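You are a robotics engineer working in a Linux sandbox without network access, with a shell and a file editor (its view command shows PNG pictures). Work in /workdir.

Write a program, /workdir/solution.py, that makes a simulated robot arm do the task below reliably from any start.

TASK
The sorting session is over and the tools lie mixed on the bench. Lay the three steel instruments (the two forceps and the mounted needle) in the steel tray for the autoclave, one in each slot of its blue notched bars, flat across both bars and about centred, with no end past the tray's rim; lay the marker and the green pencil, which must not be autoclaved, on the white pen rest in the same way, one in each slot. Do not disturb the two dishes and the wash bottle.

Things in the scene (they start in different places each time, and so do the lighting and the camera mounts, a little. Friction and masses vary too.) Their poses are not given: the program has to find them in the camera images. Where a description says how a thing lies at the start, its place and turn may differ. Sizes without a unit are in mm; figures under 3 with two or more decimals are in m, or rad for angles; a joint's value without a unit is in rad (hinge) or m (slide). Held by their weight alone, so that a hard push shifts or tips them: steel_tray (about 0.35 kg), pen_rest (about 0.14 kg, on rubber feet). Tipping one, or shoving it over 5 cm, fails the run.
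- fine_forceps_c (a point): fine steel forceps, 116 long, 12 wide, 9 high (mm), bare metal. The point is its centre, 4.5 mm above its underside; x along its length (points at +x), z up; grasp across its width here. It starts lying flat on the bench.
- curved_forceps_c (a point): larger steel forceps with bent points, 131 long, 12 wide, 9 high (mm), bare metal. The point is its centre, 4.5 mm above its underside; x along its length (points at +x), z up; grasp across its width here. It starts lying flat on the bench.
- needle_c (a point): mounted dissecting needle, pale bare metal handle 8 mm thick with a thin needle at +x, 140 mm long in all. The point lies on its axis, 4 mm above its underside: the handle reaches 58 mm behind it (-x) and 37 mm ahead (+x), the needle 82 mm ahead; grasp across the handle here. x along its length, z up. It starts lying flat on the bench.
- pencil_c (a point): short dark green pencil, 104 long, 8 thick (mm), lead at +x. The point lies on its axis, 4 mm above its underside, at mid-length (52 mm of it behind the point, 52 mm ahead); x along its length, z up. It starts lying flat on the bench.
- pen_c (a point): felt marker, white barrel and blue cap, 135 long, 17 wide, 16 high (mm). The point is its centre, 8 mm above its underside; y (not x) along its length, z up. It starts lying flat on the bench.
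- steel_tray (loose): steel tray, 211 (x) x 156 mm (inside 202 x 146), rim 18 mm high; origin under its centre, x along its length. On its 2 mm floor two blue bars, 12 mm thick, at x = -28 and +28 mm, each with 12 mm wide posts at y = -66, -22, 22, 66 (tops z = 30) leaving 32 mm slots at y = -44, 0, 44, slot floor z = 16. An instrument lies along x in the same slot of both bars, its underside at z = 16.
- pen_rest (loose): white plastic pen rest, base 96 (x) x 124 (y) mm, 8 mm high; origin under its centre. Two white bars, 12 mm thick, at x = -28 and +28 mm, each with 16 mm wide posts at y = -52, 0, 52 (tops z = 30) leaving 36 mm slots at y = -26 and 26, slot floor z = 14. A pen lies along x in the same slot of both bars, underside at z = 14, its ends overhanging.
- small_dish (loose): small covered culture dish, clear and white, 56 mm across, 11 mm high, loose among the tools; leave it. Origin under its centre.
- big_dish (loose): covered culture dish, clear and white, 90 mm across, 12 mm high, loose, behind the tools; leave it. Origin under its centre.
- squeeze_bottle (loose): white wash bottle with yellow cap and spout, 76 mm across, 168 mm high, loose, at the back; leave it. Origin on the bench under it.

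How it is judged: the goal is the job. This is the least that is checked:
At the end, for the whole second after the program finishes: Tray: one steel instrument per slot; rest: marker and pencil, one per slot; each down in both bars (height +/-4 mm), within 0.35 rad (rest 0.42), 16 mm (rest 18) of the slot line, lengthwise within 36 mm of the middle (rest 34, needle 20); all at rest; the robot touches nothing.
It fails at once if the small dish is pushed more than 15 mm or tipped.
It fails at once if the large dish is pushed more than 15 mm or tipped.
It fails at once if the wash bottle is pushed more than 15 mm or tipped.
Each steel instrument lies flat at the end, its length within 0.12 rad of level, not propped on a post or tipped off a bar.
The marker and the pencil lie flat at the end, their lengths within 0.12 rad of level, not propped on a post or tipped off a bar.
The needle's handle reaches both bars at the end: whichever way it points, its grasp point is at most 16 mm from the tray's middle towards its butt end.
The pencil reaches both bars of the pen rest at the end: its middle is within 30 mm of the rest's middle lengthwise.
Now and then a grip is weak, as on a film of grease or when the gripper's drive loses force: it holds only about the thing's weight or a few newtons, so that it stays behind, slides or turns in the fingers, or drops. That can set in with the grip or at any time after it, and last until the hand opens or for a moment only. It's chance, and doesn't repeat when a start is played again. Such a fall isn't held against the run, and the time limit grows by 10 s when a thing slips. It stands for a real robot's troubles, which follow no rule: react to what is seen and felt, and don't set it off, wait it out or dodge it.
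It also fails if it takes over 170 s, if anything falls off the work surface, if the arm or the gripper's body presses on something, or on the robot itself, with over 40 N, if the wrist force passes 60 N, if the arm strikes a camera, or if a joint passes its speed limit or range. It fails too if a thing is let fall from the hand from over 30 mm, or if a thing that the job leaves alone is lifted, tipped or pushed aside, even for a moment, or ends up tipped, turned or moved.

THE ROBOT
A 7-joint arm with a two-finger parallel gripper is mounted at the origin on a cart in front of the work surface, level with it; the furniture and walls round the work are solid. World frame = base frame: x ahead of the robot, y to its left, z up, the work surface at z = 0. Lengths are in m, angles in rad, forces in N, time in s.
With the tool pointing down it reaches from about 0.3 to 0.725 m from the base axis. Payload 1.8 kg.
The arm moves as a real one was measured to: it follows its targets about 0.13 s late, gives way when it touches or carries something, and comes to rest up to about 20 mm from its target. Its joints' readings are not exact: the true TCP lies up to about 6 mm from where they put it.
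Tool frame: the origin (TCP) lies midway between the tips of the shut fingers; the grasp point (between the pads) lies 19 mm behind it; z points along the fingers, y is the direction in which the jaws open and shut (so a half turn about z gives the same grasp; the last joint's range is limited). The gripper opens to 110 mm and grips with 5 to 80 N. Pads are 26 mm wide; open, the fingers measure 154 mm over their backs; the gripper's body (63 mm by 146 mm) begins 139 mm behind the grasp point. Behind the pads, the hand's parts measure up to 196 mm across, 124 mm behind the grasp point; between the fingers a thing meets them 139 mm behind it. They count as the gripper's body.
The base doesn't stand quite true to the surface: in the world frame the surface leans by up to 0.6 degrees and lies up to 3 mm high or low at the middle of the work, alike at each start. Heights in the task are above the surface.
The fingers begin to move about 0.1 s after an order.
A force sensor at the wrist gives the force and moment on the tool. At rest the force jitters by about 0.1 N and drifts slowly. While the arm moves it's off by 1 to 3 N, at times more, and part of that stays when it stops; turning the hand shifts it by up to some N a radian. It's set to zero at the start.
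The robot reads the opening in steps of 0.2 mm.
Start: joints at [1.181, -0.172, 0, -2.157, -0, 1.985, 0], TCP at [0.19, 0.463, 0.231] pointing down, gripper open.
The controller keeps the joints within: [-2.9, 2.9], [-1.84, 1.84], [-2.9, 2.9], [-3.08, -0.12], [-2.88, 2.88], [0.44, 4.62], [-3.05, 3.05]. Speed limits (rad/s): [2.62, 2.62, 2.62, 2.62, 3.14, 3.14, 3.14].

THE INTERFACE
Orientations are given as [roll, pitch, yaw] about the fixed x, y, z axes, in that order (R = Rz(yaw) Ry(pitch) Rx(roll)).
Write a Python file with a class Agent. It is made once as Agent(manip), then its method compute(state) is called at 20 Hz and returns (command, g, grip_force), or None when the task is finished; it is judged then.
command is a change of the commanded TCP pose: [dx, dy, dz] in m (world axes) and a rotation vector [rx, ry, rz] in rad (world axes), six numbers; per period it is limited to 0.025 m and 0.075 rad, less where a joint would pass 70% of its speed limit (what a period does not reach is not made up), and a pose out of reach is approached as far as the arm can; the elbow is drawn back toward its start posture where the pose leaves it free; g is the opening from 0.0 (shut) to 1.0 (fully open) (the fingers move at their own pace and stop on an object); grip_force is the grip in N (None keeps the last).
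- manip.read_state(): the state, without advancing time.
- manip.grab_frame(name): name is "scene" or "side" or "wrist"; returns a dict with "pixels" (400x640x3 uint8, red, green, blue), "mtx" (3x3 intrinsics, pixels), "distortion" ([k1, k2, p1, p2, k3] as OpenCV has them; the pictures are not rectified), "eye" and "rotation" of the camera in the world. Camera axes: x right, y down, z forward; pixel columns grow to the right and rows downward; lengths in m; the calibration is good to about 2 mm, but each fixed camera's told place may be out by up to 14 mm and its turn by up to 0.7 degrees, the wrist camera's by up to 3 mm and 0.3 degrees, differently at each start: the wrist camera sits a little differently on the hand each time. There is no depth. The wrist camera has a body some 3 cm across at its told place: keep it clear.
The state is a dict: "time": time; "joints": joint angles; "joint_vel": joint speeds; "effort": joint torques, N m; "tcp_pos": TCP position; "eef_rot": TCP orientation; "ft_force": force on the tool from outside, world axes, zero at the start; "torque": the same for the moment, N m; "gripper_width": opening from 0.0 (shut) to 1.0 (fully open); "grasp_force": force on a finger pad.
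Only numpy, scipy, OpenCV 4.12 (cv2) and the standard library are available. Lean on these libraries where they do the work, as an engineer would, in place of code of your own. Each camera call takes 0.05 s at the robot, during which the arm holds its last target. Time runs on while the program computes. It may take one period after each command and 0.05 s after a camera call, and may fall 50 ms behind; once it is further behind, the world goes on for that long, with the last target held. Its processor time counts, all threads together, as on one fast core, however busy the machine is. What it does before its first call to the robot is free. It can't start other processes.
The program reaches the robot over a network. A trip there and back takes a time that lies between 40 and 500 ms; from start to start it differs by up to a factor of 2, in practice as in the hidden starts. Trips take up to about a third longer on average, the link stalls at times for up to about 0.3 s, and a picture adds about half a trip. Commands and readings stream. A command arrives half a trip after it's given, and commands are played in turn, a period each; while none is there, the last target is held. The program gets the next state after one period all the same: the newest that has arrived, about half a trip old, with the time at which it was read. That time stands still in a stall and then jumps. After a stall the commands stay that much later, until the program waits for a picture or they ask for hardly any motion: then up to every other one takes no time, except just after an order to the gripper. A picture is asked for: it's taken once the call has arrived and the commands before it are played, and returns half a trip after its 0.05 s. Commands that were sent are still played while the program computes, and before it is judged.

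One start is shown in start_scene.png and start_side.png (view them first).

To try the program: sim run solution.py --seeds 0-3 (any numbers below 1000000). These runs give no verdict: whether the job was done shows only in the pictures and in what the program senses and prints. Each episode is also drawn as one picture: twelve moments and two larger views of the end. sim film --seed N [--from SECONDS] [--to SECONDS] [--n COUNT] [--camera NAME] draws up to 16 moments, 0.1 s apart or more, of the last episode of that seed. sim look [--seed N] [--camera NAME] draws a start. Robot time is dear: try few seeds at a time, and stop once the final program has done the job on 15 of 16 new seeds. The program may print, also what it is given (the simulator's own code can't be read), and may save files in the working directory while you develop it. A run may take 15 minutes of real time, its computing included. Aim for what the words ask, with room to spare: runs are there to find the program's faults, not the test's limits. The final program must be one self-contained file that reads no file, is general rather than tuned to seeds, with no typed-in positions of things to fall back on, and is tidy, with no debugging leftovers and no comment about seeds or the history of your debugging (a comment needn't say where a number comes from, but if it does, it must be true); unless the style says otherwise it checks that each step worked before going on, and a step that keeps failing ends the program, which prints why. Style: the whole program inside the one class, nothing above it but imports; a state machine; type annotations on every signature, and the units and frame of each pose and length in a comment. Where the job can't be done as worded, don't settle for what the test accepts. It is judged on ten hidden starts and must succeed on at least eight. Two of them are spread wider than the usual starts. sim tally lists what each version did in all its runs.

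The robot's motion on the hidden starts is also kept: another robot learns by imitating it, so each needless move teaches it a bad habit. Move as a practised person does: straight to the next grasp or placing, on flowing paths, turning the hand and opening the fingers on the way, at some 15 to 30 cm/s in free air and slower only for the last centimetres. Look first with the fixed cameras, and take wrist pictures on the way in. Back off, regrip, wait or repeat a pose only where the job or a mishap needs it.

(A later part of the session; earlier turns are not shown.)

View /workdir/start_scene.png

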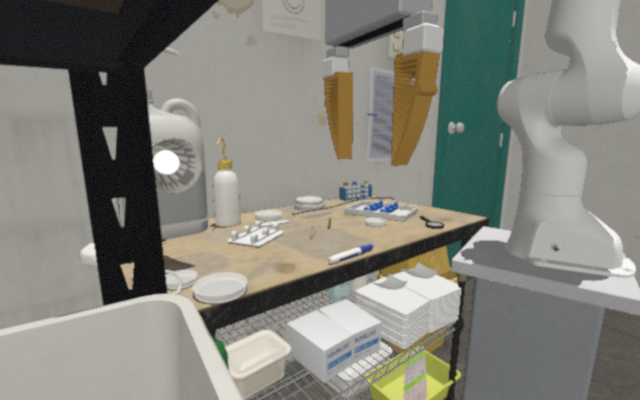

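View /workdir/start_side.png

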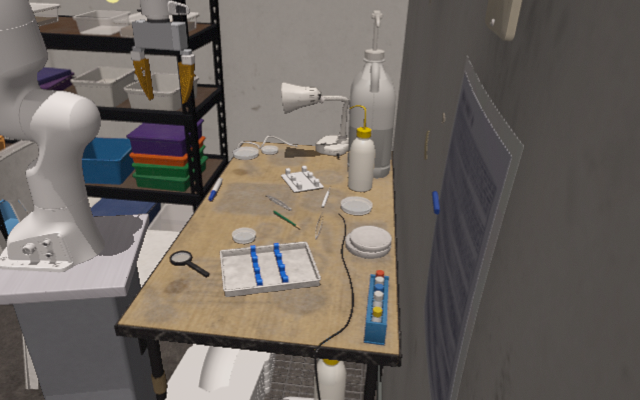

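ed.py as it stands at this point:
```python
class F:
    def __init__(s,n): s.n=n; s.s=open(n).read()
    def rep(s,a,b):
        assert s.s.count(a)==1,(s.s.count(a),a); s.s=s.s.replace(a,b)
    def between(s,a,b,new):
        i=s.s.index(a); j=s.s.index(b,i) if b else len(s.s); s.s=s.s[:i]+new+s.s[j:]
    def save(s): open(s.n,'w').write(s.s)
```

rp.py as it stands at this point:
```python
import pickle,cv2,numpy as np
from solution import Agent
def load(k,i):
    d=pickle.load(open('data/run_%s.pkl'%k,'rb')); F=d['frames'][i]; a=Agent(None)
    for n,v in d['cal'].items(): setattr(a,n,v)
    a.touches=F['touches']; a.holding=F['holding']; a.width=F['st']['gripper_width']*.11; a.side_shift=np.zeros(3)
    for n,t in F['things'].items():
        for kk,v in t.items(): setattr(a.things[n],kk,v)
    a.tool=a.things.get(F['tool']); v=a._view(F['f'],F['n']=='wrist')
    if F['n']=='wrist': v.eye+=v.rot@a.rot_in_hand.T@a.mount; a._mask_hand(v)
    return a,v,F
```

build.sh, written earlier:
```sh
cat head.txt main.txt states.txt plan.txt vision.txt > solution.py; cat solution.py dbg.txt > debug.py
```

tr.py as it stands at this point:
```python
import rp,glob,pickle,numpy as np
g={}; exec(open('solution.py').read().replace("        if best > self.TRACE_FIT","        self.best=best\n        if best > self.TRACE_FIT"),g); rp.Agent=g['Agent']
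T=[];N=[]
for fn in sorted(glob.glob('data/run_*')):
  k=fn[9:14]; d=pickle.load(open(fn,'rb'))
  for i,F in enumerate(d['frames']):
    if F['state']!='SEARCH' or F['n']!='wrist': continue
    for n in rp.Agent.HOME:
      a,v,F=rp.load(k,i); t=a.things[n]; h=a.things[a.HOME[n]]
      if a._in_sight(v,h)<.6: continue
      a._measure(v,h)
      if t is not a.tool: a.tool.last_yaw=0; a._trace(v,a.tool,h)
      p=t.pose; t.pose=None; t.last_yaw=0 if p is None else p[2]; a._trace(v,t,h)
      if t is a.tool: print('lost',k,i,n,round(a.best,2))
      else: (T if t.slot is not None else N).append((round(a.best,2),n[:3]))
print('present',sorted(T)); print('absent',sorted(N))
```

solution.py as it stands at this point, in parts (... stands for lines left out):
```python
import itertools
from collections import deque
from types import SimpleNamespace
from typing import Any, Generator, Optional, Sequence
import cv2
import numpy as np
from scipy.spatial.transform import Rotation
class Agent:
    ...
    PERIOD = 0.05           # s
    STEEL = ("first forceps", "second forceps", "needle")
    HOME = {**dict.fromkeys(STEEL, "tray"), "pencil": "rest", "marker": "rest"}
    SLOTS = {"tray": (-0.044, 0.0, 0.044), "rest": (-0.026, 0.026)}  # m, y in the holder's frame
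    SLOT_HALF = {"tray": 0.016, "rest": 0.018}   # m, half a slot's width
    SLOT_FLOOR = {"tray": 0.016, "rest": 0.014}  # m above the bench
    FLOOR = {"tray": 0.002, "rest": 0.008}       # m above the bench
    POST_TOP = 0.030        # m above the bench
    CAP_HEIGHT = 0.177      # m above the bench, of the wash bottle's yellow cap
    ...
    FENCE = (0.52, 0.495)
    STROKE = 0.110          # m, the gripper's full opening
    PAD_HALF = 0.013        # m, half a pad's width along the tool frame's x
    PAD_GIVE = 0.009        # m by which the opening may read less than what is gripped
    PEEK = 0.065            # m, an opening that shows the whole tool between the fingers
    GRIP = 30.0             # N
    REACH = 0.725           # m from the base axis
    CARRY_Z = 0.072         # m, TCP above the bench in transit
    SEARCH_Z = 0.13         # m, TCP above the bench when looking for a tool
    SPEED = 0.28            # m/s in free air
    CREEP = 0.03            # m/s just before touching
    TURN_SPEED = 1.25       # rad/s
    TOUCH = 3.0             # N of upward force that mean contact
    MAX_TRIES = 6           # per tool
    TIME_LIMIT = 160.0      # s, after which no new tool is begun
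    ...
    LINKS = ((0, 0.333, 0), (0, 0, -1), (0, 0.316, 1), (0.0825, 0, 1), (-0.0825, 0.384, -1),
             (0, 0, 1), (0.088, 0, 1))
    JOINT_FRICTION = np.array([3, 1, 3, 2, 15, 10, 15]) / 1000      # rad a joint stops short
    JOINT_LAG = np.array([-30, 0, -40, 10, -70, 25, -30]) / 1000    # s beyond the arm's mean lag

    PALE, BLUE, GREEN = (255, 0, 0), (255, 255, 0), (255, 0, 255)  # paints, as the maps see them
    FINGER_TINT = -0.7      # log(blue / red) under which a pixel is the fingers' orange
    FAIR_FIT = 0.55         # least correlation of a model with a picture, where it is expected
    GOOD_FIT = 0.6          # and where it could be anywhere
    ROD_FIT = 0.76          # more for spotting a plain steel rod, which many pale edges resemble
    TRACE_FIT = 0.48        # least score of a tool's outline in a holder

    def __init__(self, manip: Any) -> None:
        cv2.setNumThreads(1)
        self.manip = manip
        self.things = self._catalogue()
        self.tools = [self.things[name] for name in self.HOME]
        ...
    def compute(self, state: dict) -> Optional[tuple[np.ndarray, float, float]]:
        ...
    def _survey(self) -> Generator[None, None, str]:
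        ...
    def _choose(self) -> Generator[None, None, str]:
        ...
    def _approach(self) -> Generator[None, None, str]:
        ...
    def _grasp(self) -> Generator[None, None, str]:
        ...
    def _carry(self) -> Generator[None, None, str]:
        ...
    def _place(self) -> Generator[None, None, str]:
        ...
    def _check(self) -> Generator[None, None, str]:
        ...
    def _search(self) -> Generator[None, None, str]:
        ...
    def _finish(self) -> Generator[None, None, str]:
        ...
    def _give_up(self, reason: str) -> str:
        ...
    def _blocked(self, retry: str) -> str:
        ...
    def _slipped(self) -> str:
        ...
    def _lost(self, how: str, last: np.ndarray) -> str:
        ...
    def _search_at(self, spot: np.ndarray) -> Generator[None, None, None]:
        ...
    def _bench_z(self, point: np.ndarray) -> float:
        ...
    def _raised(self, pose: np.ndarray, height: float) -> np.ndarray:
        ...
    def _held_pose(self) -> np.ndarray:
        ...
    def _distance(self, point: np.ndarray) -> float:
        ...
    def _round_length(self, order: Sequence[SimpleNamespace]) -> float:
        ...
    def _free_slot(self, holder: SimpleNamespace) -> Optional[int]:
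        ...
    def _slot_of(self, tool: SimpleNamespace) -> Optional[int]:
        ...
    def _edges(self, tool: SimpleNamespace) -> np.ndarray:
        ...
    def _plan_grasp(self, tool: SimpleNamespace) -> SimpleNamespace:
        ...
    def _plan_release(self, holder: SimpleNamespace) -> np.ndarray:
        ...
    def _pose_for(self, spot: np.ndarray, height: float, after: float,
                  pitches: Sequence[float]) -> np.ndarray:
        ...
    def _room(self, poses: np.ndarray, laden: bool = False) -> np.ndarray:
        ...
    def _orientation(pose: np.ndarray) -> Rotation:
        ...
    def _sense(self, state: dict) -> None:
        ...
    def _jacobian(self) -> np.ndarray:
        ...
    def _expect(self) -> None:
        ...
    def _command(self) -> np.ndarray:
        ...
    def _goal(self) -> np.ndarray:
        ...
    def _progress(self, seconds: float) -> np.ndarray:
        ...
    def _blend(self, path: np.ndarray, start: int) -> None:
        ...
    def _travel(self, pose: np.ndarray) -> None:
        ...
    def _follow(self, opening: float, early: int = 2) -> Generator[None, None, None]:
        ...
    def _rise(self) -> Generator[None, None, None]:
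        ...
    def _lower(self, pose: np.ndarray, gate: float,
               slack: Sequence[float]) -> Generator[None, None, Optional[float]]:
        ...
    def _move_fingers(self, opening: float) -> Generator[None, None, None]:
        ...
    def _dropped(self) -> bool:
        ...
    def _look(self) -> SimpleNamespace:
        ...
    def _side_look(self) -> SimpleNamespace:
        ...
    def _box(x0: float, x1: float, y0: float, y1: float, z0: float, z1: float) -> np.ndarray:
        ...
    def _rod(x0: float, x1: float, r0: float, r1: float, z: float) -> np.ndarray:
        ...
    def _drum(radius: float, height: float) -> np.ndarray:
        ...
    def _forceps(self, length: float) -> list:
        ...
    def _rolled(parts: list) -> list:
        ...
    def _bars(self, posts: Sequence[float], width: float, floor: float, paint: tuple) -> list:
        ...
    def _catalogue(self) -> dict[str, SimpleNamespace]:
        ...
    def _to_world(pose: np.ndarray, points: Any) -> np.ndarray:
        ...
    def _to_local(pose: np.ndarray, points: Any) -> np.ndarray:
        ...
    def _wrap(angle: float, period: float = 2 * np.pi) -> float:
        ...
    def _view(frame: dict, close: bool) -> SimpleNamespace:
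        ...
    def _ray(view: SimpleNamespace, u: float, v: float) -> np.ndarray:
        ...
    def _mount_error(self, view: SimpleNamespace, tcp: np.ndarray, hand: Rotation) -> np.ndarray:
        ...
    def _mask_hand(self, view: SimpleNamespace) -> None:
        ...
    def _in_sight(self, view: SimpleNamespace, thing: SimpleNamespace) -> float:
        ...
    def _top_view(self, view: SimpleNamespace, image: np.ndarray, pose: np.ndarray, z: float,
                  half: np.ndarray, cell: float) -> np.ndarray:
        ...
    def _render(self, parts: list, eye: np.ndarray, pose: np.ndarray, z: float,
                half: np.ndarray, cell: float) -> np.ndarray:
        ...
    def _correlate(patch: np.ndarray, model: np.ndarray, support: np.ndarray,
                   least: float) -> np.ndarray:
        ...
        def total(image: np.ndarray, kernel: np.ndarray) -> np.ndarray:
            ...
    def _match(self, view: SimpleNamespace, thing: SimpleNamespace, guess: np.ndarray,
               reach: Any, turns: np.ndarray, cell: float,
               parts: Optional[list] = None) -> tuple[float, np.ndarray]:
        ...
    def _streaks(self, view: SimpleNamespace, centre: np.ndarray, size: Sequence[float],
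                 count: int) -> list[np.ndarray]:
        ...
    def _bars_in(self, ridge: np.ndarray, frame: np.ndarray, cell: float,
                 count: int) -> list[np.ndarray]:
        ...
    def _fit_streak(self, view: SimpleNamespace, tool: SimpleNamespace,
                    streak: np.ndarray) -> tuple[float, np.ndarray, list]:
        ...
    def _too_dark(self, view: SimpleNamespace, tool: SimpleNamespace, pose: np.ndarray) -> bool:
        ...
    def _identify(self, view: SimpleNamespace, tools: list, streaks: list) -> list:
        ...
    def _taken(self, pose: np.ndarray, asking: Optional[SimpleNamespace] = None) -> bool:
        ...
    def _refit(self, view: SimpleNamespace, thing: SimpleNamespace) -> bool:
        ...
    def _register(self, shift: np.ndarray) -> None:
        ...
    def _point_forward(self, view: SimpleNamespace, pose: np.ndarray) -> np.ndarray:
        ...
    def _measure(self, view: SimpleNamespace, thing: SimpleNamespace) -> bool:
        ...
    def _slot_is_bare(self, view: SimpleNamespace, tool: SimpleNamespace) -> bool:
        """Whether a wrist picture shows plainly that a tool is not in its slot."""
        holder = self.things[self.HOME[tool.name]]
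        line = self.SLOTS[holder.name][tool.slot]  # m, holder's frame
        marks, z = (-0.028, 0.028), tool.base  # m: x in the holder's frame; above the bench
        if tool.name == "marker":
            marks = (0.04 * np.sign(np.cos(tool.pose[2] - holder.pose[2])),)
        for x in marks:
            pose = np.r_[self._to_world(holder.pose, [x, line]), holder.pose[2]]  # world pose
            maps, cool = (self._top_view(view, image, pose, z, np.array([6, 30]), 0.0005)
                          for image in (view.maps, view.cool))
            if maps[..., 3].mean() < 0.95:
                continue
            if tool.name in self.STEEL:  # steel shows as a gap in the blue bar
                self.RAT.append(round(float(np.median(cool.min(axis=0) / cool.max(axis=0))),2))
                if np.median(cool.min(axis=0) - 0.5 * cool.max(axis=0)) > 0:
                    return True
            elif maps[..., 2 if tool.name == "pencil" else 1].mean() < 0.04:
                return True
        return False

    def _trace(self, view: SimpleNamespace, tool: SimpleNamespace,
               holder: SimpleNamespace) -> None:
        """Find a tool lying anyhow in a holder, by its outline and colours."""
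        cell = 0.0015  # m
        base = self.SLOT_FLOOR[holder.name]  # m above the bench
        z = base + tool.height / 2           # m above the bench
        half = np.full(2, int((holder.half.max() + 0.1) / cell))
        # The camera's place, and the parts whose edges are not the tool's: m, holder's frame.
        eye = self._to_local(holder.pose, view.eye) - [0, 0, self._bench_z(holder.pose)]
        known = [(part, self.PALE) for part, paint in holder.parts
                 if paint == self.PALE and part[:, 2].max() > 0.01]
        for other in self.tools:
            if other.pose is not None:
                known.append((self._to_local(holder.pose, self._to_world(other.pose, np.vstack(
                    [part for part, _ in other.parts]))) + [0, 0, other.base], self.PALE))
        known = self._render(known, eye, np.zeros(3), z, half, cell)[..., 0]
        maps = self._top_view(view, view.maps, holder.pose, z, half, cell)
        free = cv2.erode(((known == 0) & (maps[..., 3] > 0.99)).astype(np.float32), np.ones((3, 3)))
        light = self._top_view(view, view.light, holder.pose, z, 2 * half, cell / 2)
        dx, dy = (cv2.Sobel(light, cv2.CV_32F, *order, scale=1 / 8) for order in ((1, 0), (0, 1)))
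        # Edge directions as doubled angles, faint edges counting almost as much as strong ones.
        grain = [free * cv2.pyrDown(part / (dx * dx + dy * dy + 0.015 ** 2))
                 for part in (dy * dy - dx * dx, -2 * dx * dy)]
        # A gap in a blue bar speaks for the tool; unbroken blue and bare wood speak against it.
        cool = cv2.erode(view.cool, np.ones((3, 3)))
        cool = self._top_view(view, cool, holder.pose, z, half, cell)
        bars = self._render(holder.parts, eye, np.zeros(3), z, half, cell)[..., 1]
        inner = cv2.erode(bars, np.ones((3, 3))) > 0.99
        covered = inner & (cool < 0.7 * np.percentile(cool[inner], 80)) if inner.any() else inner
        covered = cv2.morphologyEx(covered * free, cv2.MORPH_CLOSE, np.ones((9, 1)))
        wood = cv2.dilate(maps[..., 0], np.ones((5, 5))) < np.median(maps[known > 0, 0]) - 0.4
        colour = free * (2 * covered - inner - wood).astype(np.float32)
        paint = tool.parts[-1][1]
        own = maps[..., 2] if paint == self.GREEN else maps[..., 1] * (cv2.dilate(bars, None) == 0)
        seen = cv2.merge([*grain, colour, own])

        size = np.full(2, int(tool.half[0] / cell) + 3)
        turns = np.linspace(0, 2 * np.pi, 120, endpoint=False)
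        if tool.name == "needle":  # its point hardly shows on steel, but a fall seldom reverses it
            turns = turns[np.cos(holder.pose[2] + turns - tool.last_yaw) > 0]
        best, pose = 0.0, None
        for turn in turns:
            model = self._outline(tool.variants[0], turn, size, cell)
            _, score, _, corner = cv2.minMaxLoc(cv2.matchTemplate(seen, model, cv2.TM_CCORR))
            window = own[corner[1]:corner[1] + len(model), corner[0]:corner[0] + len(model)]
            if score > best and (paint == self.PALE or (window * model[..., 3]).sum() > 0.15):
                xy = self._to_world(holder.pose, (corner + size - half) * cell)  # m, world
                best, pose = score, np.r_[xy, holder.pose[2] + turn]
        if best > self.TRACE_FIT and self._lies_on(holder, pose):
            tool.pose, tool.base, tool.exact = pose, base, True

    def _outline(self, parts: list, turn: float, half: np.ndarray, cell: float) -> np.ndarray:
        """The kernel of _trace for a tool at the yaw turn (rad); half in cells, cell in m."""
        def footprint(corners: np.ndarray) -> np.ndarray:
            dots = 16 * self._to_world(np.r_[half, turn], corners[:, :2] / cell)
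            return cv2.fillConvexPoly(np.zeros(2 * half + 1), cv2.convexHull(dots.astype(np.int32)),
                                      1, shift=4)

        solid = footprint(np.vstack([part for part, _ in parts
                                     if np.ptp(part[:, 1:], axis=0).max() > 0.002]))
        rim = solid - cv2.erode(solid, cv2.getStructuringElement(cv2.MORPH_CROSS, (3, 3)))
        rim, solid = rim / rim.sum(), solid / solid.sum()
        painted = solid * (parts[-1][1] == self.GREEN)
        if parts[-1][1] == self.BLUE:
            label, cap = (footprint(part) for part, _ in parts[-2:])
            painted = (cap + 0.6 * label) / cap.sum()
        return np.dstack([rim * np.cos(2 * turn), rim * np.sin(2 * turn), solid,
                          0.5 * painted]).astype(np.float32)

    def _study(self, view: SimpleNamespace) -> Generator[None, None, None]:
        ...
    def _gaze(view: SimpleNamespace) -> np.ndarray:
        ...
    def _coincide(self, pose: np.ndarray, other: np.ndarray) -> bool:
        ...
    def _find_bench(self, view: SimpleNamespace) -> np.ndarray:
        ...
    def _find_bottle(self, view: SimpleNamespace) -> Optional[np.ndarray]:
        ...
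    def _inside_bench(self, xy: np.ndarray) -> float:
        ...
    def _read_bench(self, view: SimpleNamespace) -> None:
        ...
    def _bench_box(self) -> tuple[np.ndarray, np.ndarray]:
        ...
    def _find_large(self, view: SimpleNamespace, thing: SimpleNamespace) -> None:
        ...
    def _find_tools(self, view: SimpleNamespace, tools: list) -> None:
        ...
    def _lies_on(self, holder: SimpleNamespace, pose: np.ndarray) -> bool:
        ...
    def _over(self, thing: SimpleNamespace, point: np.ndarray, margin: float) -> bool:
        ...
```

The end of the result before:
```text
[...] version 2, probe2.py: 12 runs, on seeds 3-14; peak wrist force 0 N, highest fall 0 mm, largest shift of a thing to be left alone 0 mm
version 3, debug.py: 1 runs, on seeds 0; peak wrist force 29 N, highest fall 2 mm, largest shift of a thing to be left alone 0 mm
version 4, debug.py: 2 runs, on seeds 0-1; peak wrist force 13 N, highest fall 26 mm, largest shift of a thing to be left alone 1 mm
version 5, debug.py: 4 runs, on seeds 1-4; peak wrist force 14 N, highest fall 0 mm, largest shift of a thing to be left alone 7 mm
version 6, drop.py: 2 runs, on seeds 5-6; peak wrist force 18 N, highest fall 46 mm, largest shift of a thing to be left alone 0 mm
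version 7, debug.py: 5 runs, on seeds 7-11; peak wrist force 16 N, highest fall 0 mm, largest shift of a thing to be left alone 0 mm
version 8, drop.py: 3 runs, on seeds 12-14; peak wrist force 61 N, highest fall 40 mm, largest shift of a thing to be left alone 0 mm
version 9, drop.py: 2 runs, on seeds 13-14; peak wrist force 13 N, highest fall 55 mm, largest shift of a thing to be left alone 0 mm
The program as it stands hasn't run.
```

```bash
cd /workdir && sed -n 225,365p vision.txt; cat summ.py dbg.txt
```

```text
        valid = (patch[..., -1] > 0.99).astype(np.float32)
        seen = [channel * valid for channel in cv2.split(patch)[:-1]]
        want = [channel * support for channel in cv2.split(model)]
        count = np.maximum(total(valid, support), 1)
        sum_seen, sum_want = total(seen[0], support), total(valid, want[0])
        both = sum(total(a, b) for a, b in zip(seen, want) if b.any()) - sum_seen * sum_want / count
        var_seen = total(sum(a * a for a in seen), support) - sum_seen ** 2 / count
        var_want = total(valid, sum(b * b for b in want)) - sum_want ** 2 / count
        var_want = np.maximum(var_want, 0.002 * count)
        score = both / np.sqrt(np.maximum(var_seen, 0.2 * var_want) * var_want)
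        return score * np.minimum(1, count / (least * support.sum()))

    def _match(self, view: SimpleNamespace, thing: SimpleNamespace, guess: np.ndarray,
               reach: Any, turns: np.ndarray, cell: float,
               parts: Optional[list] = None) -> tuple[float, np.ndarray]:
        """Score and world pose of the best fit within reach (m; along, across) of guess.

        turns are the evenly spaced changes of yaw (rad) to try, cell is the resolution (m).
        """
        slim = thing.name in self.HOME
        rim = max(2, round((0.006 if slim else 0.012) / cell))  # cells of background compared
        z = thing.height / 2 if slim else 0.008  # m above its underside
        # The camera's place and the model's half size: m, in the frame at guess.
        eye = self._to_local(guess, view.eye) - [0, 0, self._bench_z(guess) + thing.base]
        swing = np.sin(min(np.abs(turns).max(), np.pi / 2))
        extent = np.minimum(thing.half + thing.half[::-1] * swing, np.hypot(*thing.half))
        extent = extent + np.abs(eye[:2]) / eye[2] * (thing.height - z)
        half = np.ceil(extent / cell).astype(int) + rim + 1
        span = np.ceil(np.broadcast_to(reach, 2) / cell).astype(int)
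        patch = self._top_view(view, view.maps, guess, thing.base + z, 2 * (half + span), cell / 2)
        patch = cv2.GaussianBlur(cv2.pyrDown(patch), (3, 3), 0.6)
        valid = patch[..., 3] > 0.99
        if slim and valid.any():  # take out the stains on the wood
            filled = np.where(valid, patch[..., 0], np.median(patch[valid, 0]))
            across = np.ones((2 * round((0.008 + 0.6 * thing.width) / cell) + 1, 1), np.uint8)
            patch[..., 0] -= cv2.blur(cv2.morphologyEx(filled, cv2.MORPH_OPEN, across), (3, 3))
        elif thing.name == "rest":  # disregard the colours of the pens on it
            patch[..., 1:3] = 0
        blur = np.hypot(0.72, 0.5 * np.linalg.norm(eye) / view.mtx[0, 0] / cell)
        disc = cv2.getStructuringElement(cv2.MORPH_ELLIPSE, (2 * rim + 1, 2 * rim + 1))
        scores = []
        for turn in turns:
            model = self._render(parts or thing.parts, eye, np.array([0, 0, turn]), z, half, cell)
            support = cv2.dilate((model[..., 0] > 0).astype(np.float32), disc)
            scores.append(self._correlate(patch, cv2.GaussianBlur(model, (0, 0), blur), support,
                                          0.6 if slim else 0.4))
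        scores = np.array(scores)
        peak = np.array(np.unravel_index(scores.argmax(), scores.shape))
        best, place = scores.max(), peak.astype(float)
        for axis, step in enumerate(np.eye(3, dtype=int)):
            if 0 < peak[axis] < scores.shape[axis] - 1:
                low, high = scores[tuple(peak - step)], scores[tuple(peak + step)]
                place[axis] += (high - low) / max(2 * (2 * best - low - high), 1e-6)
        xy = self._to_world(guess, (place[:0:-1] - span) * cell)
        return float(best), np.r_[xy, guess[2] + np.interp(place[0], range(len(turns)), turns)]

    def _streaks(self, view: SimpleNamespace, centre: np.ndarray, size: Sequence[float],
                 count: int) -> list[np.ndarray]:
        """World poses of the clearest slim things within size (m; x, y) of centre (m, world)."""
        cell = 0.003  # m
        frame = np.r_[centre[:2], 0.0]  # world pose of the top view
        half = np.ceil(np.array(size) / cell).astype(int)
        fine = self._top_view(view, view.maps, frame, 0.005, 2 * half, cell / 2)
        patch = cv2.pyrDown(fine)
        disc = cv2.getStructuringElement(cv2.MORPH_ELLIPSE, (17, 17))
        ground = cv2.morphologyEx(patch[..., 0], cv2.MORPH_OPEN, disc)
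        ridge = patch[..., 0] - ground + patch[..., 2]
        usable = np.zeros(ridge.shape, np.uint8)
        cv2.fillConvexPoly(usable, ((self.outline - frame[:2]) / cell + half).astype(np.int32), 1)
        usable = (cv2.erode(usable, np.ones((9, 9), np.uint8)) > 0) & (patch[..., 3] > 0.99)
        if not usable.any():
            return []
        wood = np.percentile(ground[usable], 20)
        ridge *= usable & (ground < 0.5 * wood)
        # Forceps seen along their length are two hairlines, which get a finer pass of their own.
        blades = cv2.morphologyEx(fine[..., 0], cv2.MORPH_TOPHAT, np.ones((5, 5), np.uint8))
        blades = np.minimum(3 * cv2.pyrDown(blades), 0.4) * (ridge > 0)
        found = self._bars_in(ridge, frame, cell, count)
        return found + [pose for pose in self._bars_in(blades, frame, cell, count)
                        if not any(self._coincide(pose, other) for other in found)]

    def _bars_in(self, ridge: np.ndarray, frame: np.ndarray, cell: float,
                 count: int) -> list[np.ndarray]:
        """World poses of the brightest tool-sized bars in a top view centred on the pose frame."""
        half = np.array(ridge.shape[::-1]) // 2
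        yaws = np.linspace(0, np.pi, 24, endpoint=False)
        side = int(2 * np.hypot(*half)) + 1
        answers = []
        for yaw in yaws:
            spin = cv2.getRotationMatrix2D(half.astype(float), np.degrees(yaw), 1)
            spin[:, 2] += side // 2 - half
            bar = cv2.blur(cv2.warpAffine(ridge, spin, (side, side)), (9, 3))
            bar -= np.maximum(np.roll(bar, 6, 0), np.roll(bar, -6, 0))
            bar = np.minimum(bar, np.minimum(np.roll(bar, 9, 1), np.roll(bar, -9, 1)))
            answers.append(cv2.warpAffine(bar, spin, ridge.shape[::-1],
                                          flags=cv2.INTER_LINEAR | cv2.WARP_INVERSE_MAP))
        answers = np.array(answers)
        best = answers.max(axis=0)
        found = []
        while len(found) < count and best.max() > 0.03:
            row, col = np.unravel_index(best.argmax(), best.shape)
            yaw = yaws[answers[:, row, col].argmax()]
            ends = self._to_world(np.array([col, row, yaw]), [(-0.06 / cell, 0), (0.06 / cell, 0)])
            cv2.line(best, *np.round(ends).astype(int).tolist(), 0, 7)
            xy = self._to_world(frame, ((col, row) - half) * cell)  # m, world
            if np.linalg.norm(xy) < self.REACH + 0.04:
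                found.append(np.r_[xy, frame[2] + yaw])
        return found

    def _fit_streak(self, view: SimpleNamespace, tool: SimpleNamespace,
                    streak: np.ndarray) -> tuple[float, np.ndarray, list]:
        """Score, world pose and parts of a tool laid on a streak, the way round that fits best."""
        score, pose, parts = 0.0, streak, tool.parts
        strip = self._top_view(view, view.maps, streak, 0.004, np.array([30, 2]), 0.003)
        if (strip[..., 1:3].max(axis=(0, 1)) < 0.2 * np.array(parts[-1][1][1:]) / 255).any():
            return score, pose, parts  # the tool's own colour is nowhere on the streak
        # From close by, thin blades show singly and call for a finer search.
        rough_turns, turn, cell = ((np.linspace(-0.08, 0.08, 3), 0.03, 0.0014) if view.close
                                   else (np.zeros(1), 0.06, 0.002))  # rad, rad, m
        for flip in (0, np.pi):
            rough, guess = self._match(view, tool, streak + [0, 0, flip], (0.036, 0.01),
                                       rough_turns, 0.002, tool.variants[0])
            for variant in tool.variants if rough > 0.3 else ():
                fit = self._match(view, tool, guess, (0.012, 0.004), np.linspace(-turn, turn, 3),
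                                  cell, variant)
                if fit[0] > score:
                    (score, pose), parts = fit, variant
        return (0.0 if self._too_dark(view, tool, pose) else score), pose, parts

    def _too_dark(self, view: SimpleNamespace, tool: SimpleNamespace, pose: np.ndarray) -> bool:
        """Whether what was taken for steel at a world pose is black, like a cable."""
        light, maps = (self._top_view(view, image, pose, 0.004, np.array([40, 14]), 0.001)
                       for image in (view.light, view.maps))
        valid = maps[6:-6, :, 3].min(axis=0) > 0.99
        if tool.name not in self.STEEL or not valid.any():
            return False
        own = np.take_along_axis(light[6:-6], maps[6:-6, :, 0].argmax(axis=0)[None], 0)[0]
        below_wood = max(0.0, np.median((np.minimum(light[0], light[-1]) - own)[valid]))
        below_scene = np.percentile(view.light[::8, ::8], 85) - np.median(own[valid])
        return below_wood + below_scene > (1.4 if view.close else 0.7)

import pickle,sys,cv2,numpy as np,re
o=[]
for k in sys.argv[1:]:
    d=pickle.load(open('data/run_%s.pkl'%k,'rb')); print('==',k)
    print(' '.join('%s:%s%s'%(m[1][:3],m[3],'' if m[2]=='1' else '!') for e in d['ev'] if (m:=re.search(r'refit f\d+ (.*) ex. ok(.) sc(\S+)',e))))
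    print(' '.join(re.sub(r' +',' ',e.split('high=')[1].replace(' miss=','').replace(' lean=0.00','')) for e in d['ev'] if 'lower' in e))
    fr=[f for f in d['frames'] if f['state']=='CHECK'][-2:]; ims=[f['f']['pixels'] for f in fr]
    while len(ims)<2: ims.append(d['frames'][-2]['f']['pixels'])
    ims=[i[:,40:560] for i in ims]+[cv2.resize(d['frames'][-1]['f']['pixels'][120:320,150:430],None,fx=2,fy=2,interpolation=cv2.INTER_CUBIC)]
    im=np.hstack(ims)[...,::-1].copy(); cv2.putText(im,k,(5,390),0,.7,(0,255,255),2); o.append(im)
cv2.imwrite('m.png',np.vstack(o))

np.set_printoptions(suppress=True)
import pickle as _pk, time as _tm, traceback as _tb
_Base=Agent
class _M:
    def __init__(s,m,a): s.m=m; s.a=a
    def read_state(s): return s.m.read_state()
    def grab_frame(s,n):
        f=s.m.grab_frame(n); a=s.a
        a.frames.append(dict(n=n,f=f,st=s.m.read_state(),state=a.state,tool=a.tool and a.tool.name,holding=a.holding,touches=list(a.touches),
            things={k:dict(pose=None if t.pose is None else t.pose.copy(),base=t.base,exact=t.exact,slot=t.slot,parts=t.parts) for k,t in a.things.items()}))
        return f
class Agent(_Base):
    def __init__(s,m):
        s.frames=[]; s.log=[]; s.ev=[]; super().__init__(_M(m,s))
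    def _refit(s,v,t):
        p=t.pose.copy(); e=t.exact; t0=_tm.process_time(); r=super()._refit(v,t)
        s.ev.append('%.2f   refit f%d %s ex%d ok%d sc%.2f sight%.2f d=%s %dms'%(s.time,len(s.frames)-1,t.name,e,r,s.lastscore,s._in_sight(v,t),((t.pose-p)*1000).round(1),1000*(_tm.process_time()-t0))); return r
    def _lower(s,p,*a):
        r=yield from super()._lower(p,*a)
        s.ev.append('%.2f   lower high=%s miss=%s lean=%.2f'%(s.time,r if r is None else round(r*1e3,1),(s._to_local(p[[0,1,5]],s.hand[:2])*1e3).round(1),np.hypot(*p[3:5]))); return r
    def _trace(s,v,t,h):
        r=super()._trace(v,t,h); s.ev.append('   trace f%d %s %s'%(len(s.frames)-1,h.name,t.pose)); return r
    def _match(s,*a,**k):
        r=super()._match(*a,**k); s.lastscore=r[0]; return r
    def compute(s,st):
        b=s.state; t0=_tm.process_time()
        try: r=super().compute(st)
        except Exception: print(_tb.format_exc()); r=None
        r=s.tamper(r)
        if s.state!=b: s.ev.append('%.2f %s %s hand=%s w=%.1f'%(s.time,s.state,s.tool and s.tool.name,s.hand[[0,1,2,5]].round(3),s.width*1000))
        s.log.append(dict(st=st,state=s.state,aim=s.aim.copy(),sent=s.sent.copy(),hand=s.hand.copy(),sag=s.sag.copy(),op=s.opening,cpu=_tm.process_time()-t0))
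        if r is None:
            s.manip.grab_frame('side')
            k='%05d'%(s.frames[1]['f']['pixels'].sum()%100000); print('LOG',k)
            _pk.dump(dict(frames=s.frames,log=s.log,ev=s.ev,cal={n:getattr(s,n) for n in('mount','eye_in_hand','rot_in_hand','outline','bottle')}),open('data/run_%s.pkl'%k,'wb'))
        return r
    def tamper(s,r): return r
```

```bash
cd /workdir && python3 - <<'E'
from ed import F
f=F('vision.txt')
f.rep("                self.RAT.append(round(float(np.median(cool.min(axis=0) / cool.max(axis=0))),2))\n","")
f.between("        best, pose = 0.0, None\n        for turn in turns:","    def _outline","""        best = self.TRACE_FIT[self.HOME[tool.name]]
        for turn in turns:
            model = self._outline(tool.variants[0], turn, size, cell)
            _, score, _, corner = cv2.minMaxLoc(cv2.matchTemplate(seen, model, cv2.TM_CCORR))
            window = own[corner[1]:corner[1] + len(model), corner[0]:corner[0] + len(model)]
            coloured = paint == self.PALE or (window * model[..., 3]).sum() > 0.15
            xy = self._to_world(holder.pose, (corner + size - half) * cell)  # m, world
            pose = np.r_[xy, holder.pose[2] + turn]  # world pose
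            if score > best and coloured and self._lies_on(holder, pose):
                best, tool.pose, tool.base, tool.exact = score, pose, base, True

""")
f.save()
f=F('head.txt')
f.rep("""    TRACE_FIT = 0.48        # least score of a tool's outline in a holder""","""    TRACE_FIT = {"tray": 0.48, "rest": 0.28}  # least outline score of the tools that belong there""")
f.save()
E
sh build.sh; grep -n "_outline" solution.py; sed -n '/best = self.TRACE_FIT/,+18p' solution.py; sim tally --help; cat out.txt; sim run --help
```

```text
1195:            model = self._outline(tool.variants[0], turn, size, cell)
1204:    def _outline(self, parts: list, turn: float, half: np.ndarray, cell: float) -> np.ndarray:
        best = self.TRACE_FIT[self.HOME[tool.name]]
        for turn in turns:
            model = self._outline(tool.variants[0], turn, size, cell)
            _, score, _, corner = cv2.minMaxLoc(cv2.matchTemplate(seen, model, cv2.TM_CCORR))
            window = own[corner[1]:corner[1] + len(model), corner[0]:corner[0] + len(model)]
            coloured = paint == self.PALE or (window * model[..., 3]).sum() > 0.15
            xy = self._to_world(holder.pose, (corner + size - half) * cell)  # m, world
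            pose = np.r_[xy, holder.pose[2] + turn]  # world pose
            if score > best and coloured and self._lies_on(holder, pose):
                best, tool.pose, tool.base, tool.exact = score, pose, base, True

    def _outline(self, parts: list, turn: float, half: np.ndarray, cell: float) -> np.ndarray:
        """The kernel of _trace for a tool at the yaw turn (rad); half in cells, cell in m."""
        def footprint(corners: np.ndarray) -> np.ndarray:
            dots = 16 * self._to_world(np.r_[half, turn], corners[:, :2] / cell)
            return cv2.fillConvexPoly(np.zeros(2 * half + 1), cv2.convexHull(dots.astype(np.int32)),
                                      1, shift=4)

        solid = footprint(np.vstack([part for part, _ in parts
usage: sim tally [-h] [program]

positional arguments:
  program

options:
  -h, --help  show this help message and exit
seed 13: ran (80.91 s, 7.72 s of it while the program computed)
  peaks : {'wrist_N': 12.63, 'joint_speed': 0.55}
  printed:
      [harness drop] pencil 0.14
    7.2 s: the pencil slipped out; looking for it.
      [harness drop] marker 0.03
    25.0 s: the marker slipped out; looking for it.
      [harness drop] second forceps 0.012
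    46.6 s: the second forceps slipped out; looking for it.
    47.5 s: the second forceps lies well in a slot.
    53.2 s: the needle stayed behind; taking it again.
      [harness drop] needle 0.14
    58.1 s: the needle slipped out; looking for it.
      [harness drop] first forceps 0.05
    71.3 s: the first forceps slipped out; looking for it.
    All five tools lie in their slots.
    LOG 90108
seed 14: ran (69.39 s, 8.91 s of it while the program computed)
  peaks : {'wrist_N': 11.45, 'joint_speed': 0.5}
  printed:
      [harness drop] needle 0.03
    8.2 s: the needle slipped out; looking for it.
    9.1 s: the needle lies well in a slot.
      [harness drop] first forceps 0.05
    14.9 s: the first forceps slipped out; looking for it.
      [harness drop] marker 0.003
    30.0 s: the marker slipped out; looking for it.
      [harness drop] pencil 0.05
    43.0 s: the pencil slipped out; looking for it.
      [harness drop] second forceps 0.003
    65.2 s: the second forceps slipped out; looking for it.
    66.2 s: the second forceps lies well in a slot.
    All five tools lie in their slots.
    LOG 56891
2 run
usage: sim run [-h] [--seeds SEEDS] [--film] program

positional arguments:
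  program

options:
  -h, --help     show this help message and exit
  --seeds SEEDS
  --film
Traceback (most recent call last):
  File "<stdin>", line 18, in <module>
  File "/workdir/ed.py", line 4, in rep
    assert s.s.count(a)==1,(s.s.count(a),a); s.s=s.s.replace(a,b)
           ^^^^^^^^^^^^^^^
AssertionError: (0, "    TRACE_FIT = 0.48        # least score of a tool's outline in a holder")
```

```bash
cd /workdir && sed -i 's/^    TRACE_FIT = 0.48 .*/    TRACE_FIT = {"tray": 0.48, "rest": 0.28}  # least outline score of the tools that belong there/' main.txt && sh build.sh && grep -n TRACE_FIT solution.py
cat > tr.py <<'E'
import rp,glob,pickle,numpy as np
src=open('solution.py').read().replace("best = self.TRACE_FIT[self.HOME[tool.name]]","best = self.best = 0.0").replace("= score, pose, base, True","= score, pose, base, True; self.best=best")
g={}; exec(src,g); rp.Agent=g['Agent']
T=[];N=[]
for fn in sorted(glob.glob('data/run_*')):
  k=fn[9:14]; d=pickle.load(open(fn,'rb'))
  for i,F in enumerate(d['frames']):
    if F['state']!='SEARCH' or F['n']!='wrist': continue
    for n in ('pencil','marker'):
     for hn in ('tray','rest'):
      a,v,F=rp.load(k,i); t=a.things[n]; h=a.things[hn]
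      if a._in_sight(v,h)<.4: continue
      a._measure(v,h)
      t.pose=None; a._trace(v,t,h)
      if t is a.tool: print('lost',k,i,n,hn,round(a.best,2))
      else: (T if t.slot is not None and hn=='rest' else N).append((round(a.best,2),n[:3],hn,k,i))
print('present',sorted(T)); print('absent',[x for x in sorted(N) if x[0]>0])
E
python3 tr.py; sim tally debug.py | tail; ls -lt data | head -30; ls pics | head -50
```

```text
61:    TRACE_FIT = {"tray": 0.48, "rest": 0.28}  # least outline score of the tools that belong there
1193:        best = self.TRACE_FIT[self.HOME[tool.name]]
lost 31576 12 pencil rest 0.92
lost 31576 15 marker rest 0.84
lost 31977 4 marker rest 0.95
lost 31977 26 pencil rest 0.85
lost 56891 12 marker rest 0.9
lost 56891 15 pencil rest 0.33
lost 56891 17 pencil rest 0.27
lost 56891 18 pencil tray 0.0
lost 86425 4 marker rest 0.86
lost 86425 7 pencil rest 0.82
lost 90108 3 pencil rest 0.0
lost 90108 4 pencil rest 0.0
lost 90108 9 marker rest 1.14
present [(0.0, 'pen', 'rest', '14365', 10), (0.7, 'mar', 'rest', '14365', 10), (0.82, 'pen', 'rest', '90108', 9), (0.86, 'mar', 'rest', '86425', 7), (0.88, 'mar', 'rest', '31977', 26), (0.96, 'mar', 'rest', '56891', 15), (0.96, 'pen', 'rest', '31576', 15), (1.27, 'mar', 'rest', '56891', 17)]
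absent []
version 1, probe.py: 3 runs, on seeds 0-2; peak wrist force 2 N, highest fall 0 mm, largest shift of a thing to be left alone 0 mm
version 2, probe2.py: 12 runs, on seeds 3-14; peak wrist force 0 N, highest fall 0 mm, largest shift of a thing to be left alone 0 mm
version 3, debug.py: 1 runs, on seeds 0; peak wrist force 29 N, highest fall 2 mm, largest shift of a thing to be left alone 0 mm
version 4, debug.py: 2 runs, on seeds 0-1; peak wrist force 13 N, highest fall 26 mm, largest shift of a thing to be left alone 1 mm
version 5, debug.py: 4 runs, on seeds 1-4; peak wrist force 14 N, highest fall 0 mm, largest shift of a thing to be left alone 7 mm
version 6, drop.py: 2 runs, on seeds 5-6; peak wrist force 18 N, highest fall 46 mm, largest shift of a thing to be left alone 0 mm
version 7, debug.py: 5 runs, on seeds 7-11; peak wrist force 16 N, highest fall 0 mm, largest shift of a thing to be left alone 0 mm
version 8, drop.py: 3 runs, on seeds 12-14; peak wrist force 61 N, highest fall 40 mm, largest shift of a thing to be left alone 0 mm
version 9, drop.py: 2 runs, on seeds 13-14; peak wrist force 13 N, highest fall 55 mm, largest shift of a thing to be left alone 0 mm
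The program as it stands hasn't run.
total 248876
-rw-r--r-- 1 agent agent 23486879 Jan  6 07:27 run_90108.pkl
-rw-r--r-- 1 agent agent 20949518 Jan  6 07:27 run_56891.pkl
-rw-r--r-- 1 agent agent 17807661 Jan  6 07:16 run_86425.pkl
-rw-r--r-- 1 agent agent 11554772 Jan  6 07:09 run_22140.pkl
-rw-r--r-- 1 agent agent 10684378 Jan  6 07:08 run_80481.pkl
-rw-r--r-- 1 agent agent  9916319 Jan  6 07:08 run_42273.pkl
-rw-r--r-- 1 agent agent 11401977 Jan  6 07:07 run_51436.pkl
-rw-r--r-- 1 agent agent  9928662 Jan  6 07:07 run_93729.pkl
-rw-r--r-- 1 agent agent 22689531 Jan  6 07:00 run_31977.pkl
-rw-r--r-- 1 agent agent 19472142 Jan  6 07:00 run_31576.pkl
-rw-r--r-- 1 agent agent 10636538 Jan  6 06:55 run_65634.pkl
-rw-r--r-- 1 agent agent 12212623 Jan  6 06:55 run_14365.pkl
-rw-r--r-- 1 agent agent  9902134 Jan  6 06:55 run_36534.pkl
-rw-r--r-- 1 agent agent  9884352 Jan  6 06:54 run_79932.pkl
-rw-r--r-- 1 agent agent  9901288 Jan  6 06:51 run_41085.pkl
-rw-r--r-- 1 agent agent  1536896 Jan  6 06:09 start_58505.pkl
-rw-r--r-- 1 agent agent  1536896 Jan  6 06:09 start_90247.pkl
-rw-r--r-- 1 agent agent  1536896 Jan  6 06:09 start_89351.pkl
-rw-r--r-- 1 agent agent  1536896 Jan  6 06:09 start_23664.pkl
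-rw-r--r-- 1 agent agent  1536896 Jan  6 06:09 start_80587.pkl
-rw-r--r-- 1 agent agent  1536896 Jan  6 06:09 start_53261.pkl
-rw-r--r-- 1 agent agent  1536896 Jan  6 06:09 start_43068.pkl
-rw-r--r-- 1 agent agent  1536896 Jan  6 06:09 start_94464.pkl
-rw-r--r-- 1 agent agent  1536896 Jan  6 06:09 start_34539.pkl
-rw-r--r-- 1 agent agent  1536896 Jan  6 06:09 start_14856.pkl
-rw-r--r-- 1 agent agent  1536896 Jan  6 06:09 start_30823.pkl
-rw-r--r-- 1 agent agent  1536896 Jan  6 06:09 start_34480.pkl
-rw-r--r-- 1 agent agent  8634875 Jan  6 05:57 probe_64457.pkl
-rw-r--r-- 1 agent agent  8634875 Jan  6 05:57 probe_39941.pkl
film_16_0.png
film_18_0.png
film_18_1.png
film_22_1.png
film_22_2.png
film_22_3.png
film_22_4.png
film_24_5.png
film_24_6.png
film_29_10.png
film_29_11.png
film_29_7.png
film_29_8.png
film_29_9.png
film_32_12.png
film_32_13.png
film_32_14.png
film_34_13.png
film_34_14.png
film_3_0.png
film_3_1.png
film_3_2.png
look_1.png
look_2.png
look_3.png
look_4.png
look_5.png
part_0_0.png
part_1_0.png
part_2_13.png
part_3_14.png
```

```bash
cd /workdir && sed -i 's/"rest": 0.28}/"rest": 0.2}/' main.txt && sh build.sh && cat > df.py <<'E'
import pickle,sys,cv2,numpy as np
o=[]
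for k in sys.argv[1:]:
    d=pickle.load(open('data/run_%s.pkl'%k,'rb'))
    s=[f['f']['pixels'] for f in d['frames'] if f['n']=='side']
    a,b=[cv2.resize(x[100:330,140:440],None,fx=1.7,fy=1.7,interpolation=cv2.INTER_CUBIC) for x in (s[0],s[-1])]
    df=np.clip(128+2*(b.astype(int)-a),0,255).astype(np.uint8)
    im=np.hstack([a,b,df])[...,::-1].copy(); cv2.putText(im,k,(5,20),0,.7,(0,255,255),2); o.append(im)
cv2.imwrite('m2.png',np.vstack(o))
E
python3 df.py 79932 36534 14365 65634
```

View /workdir/m2.png

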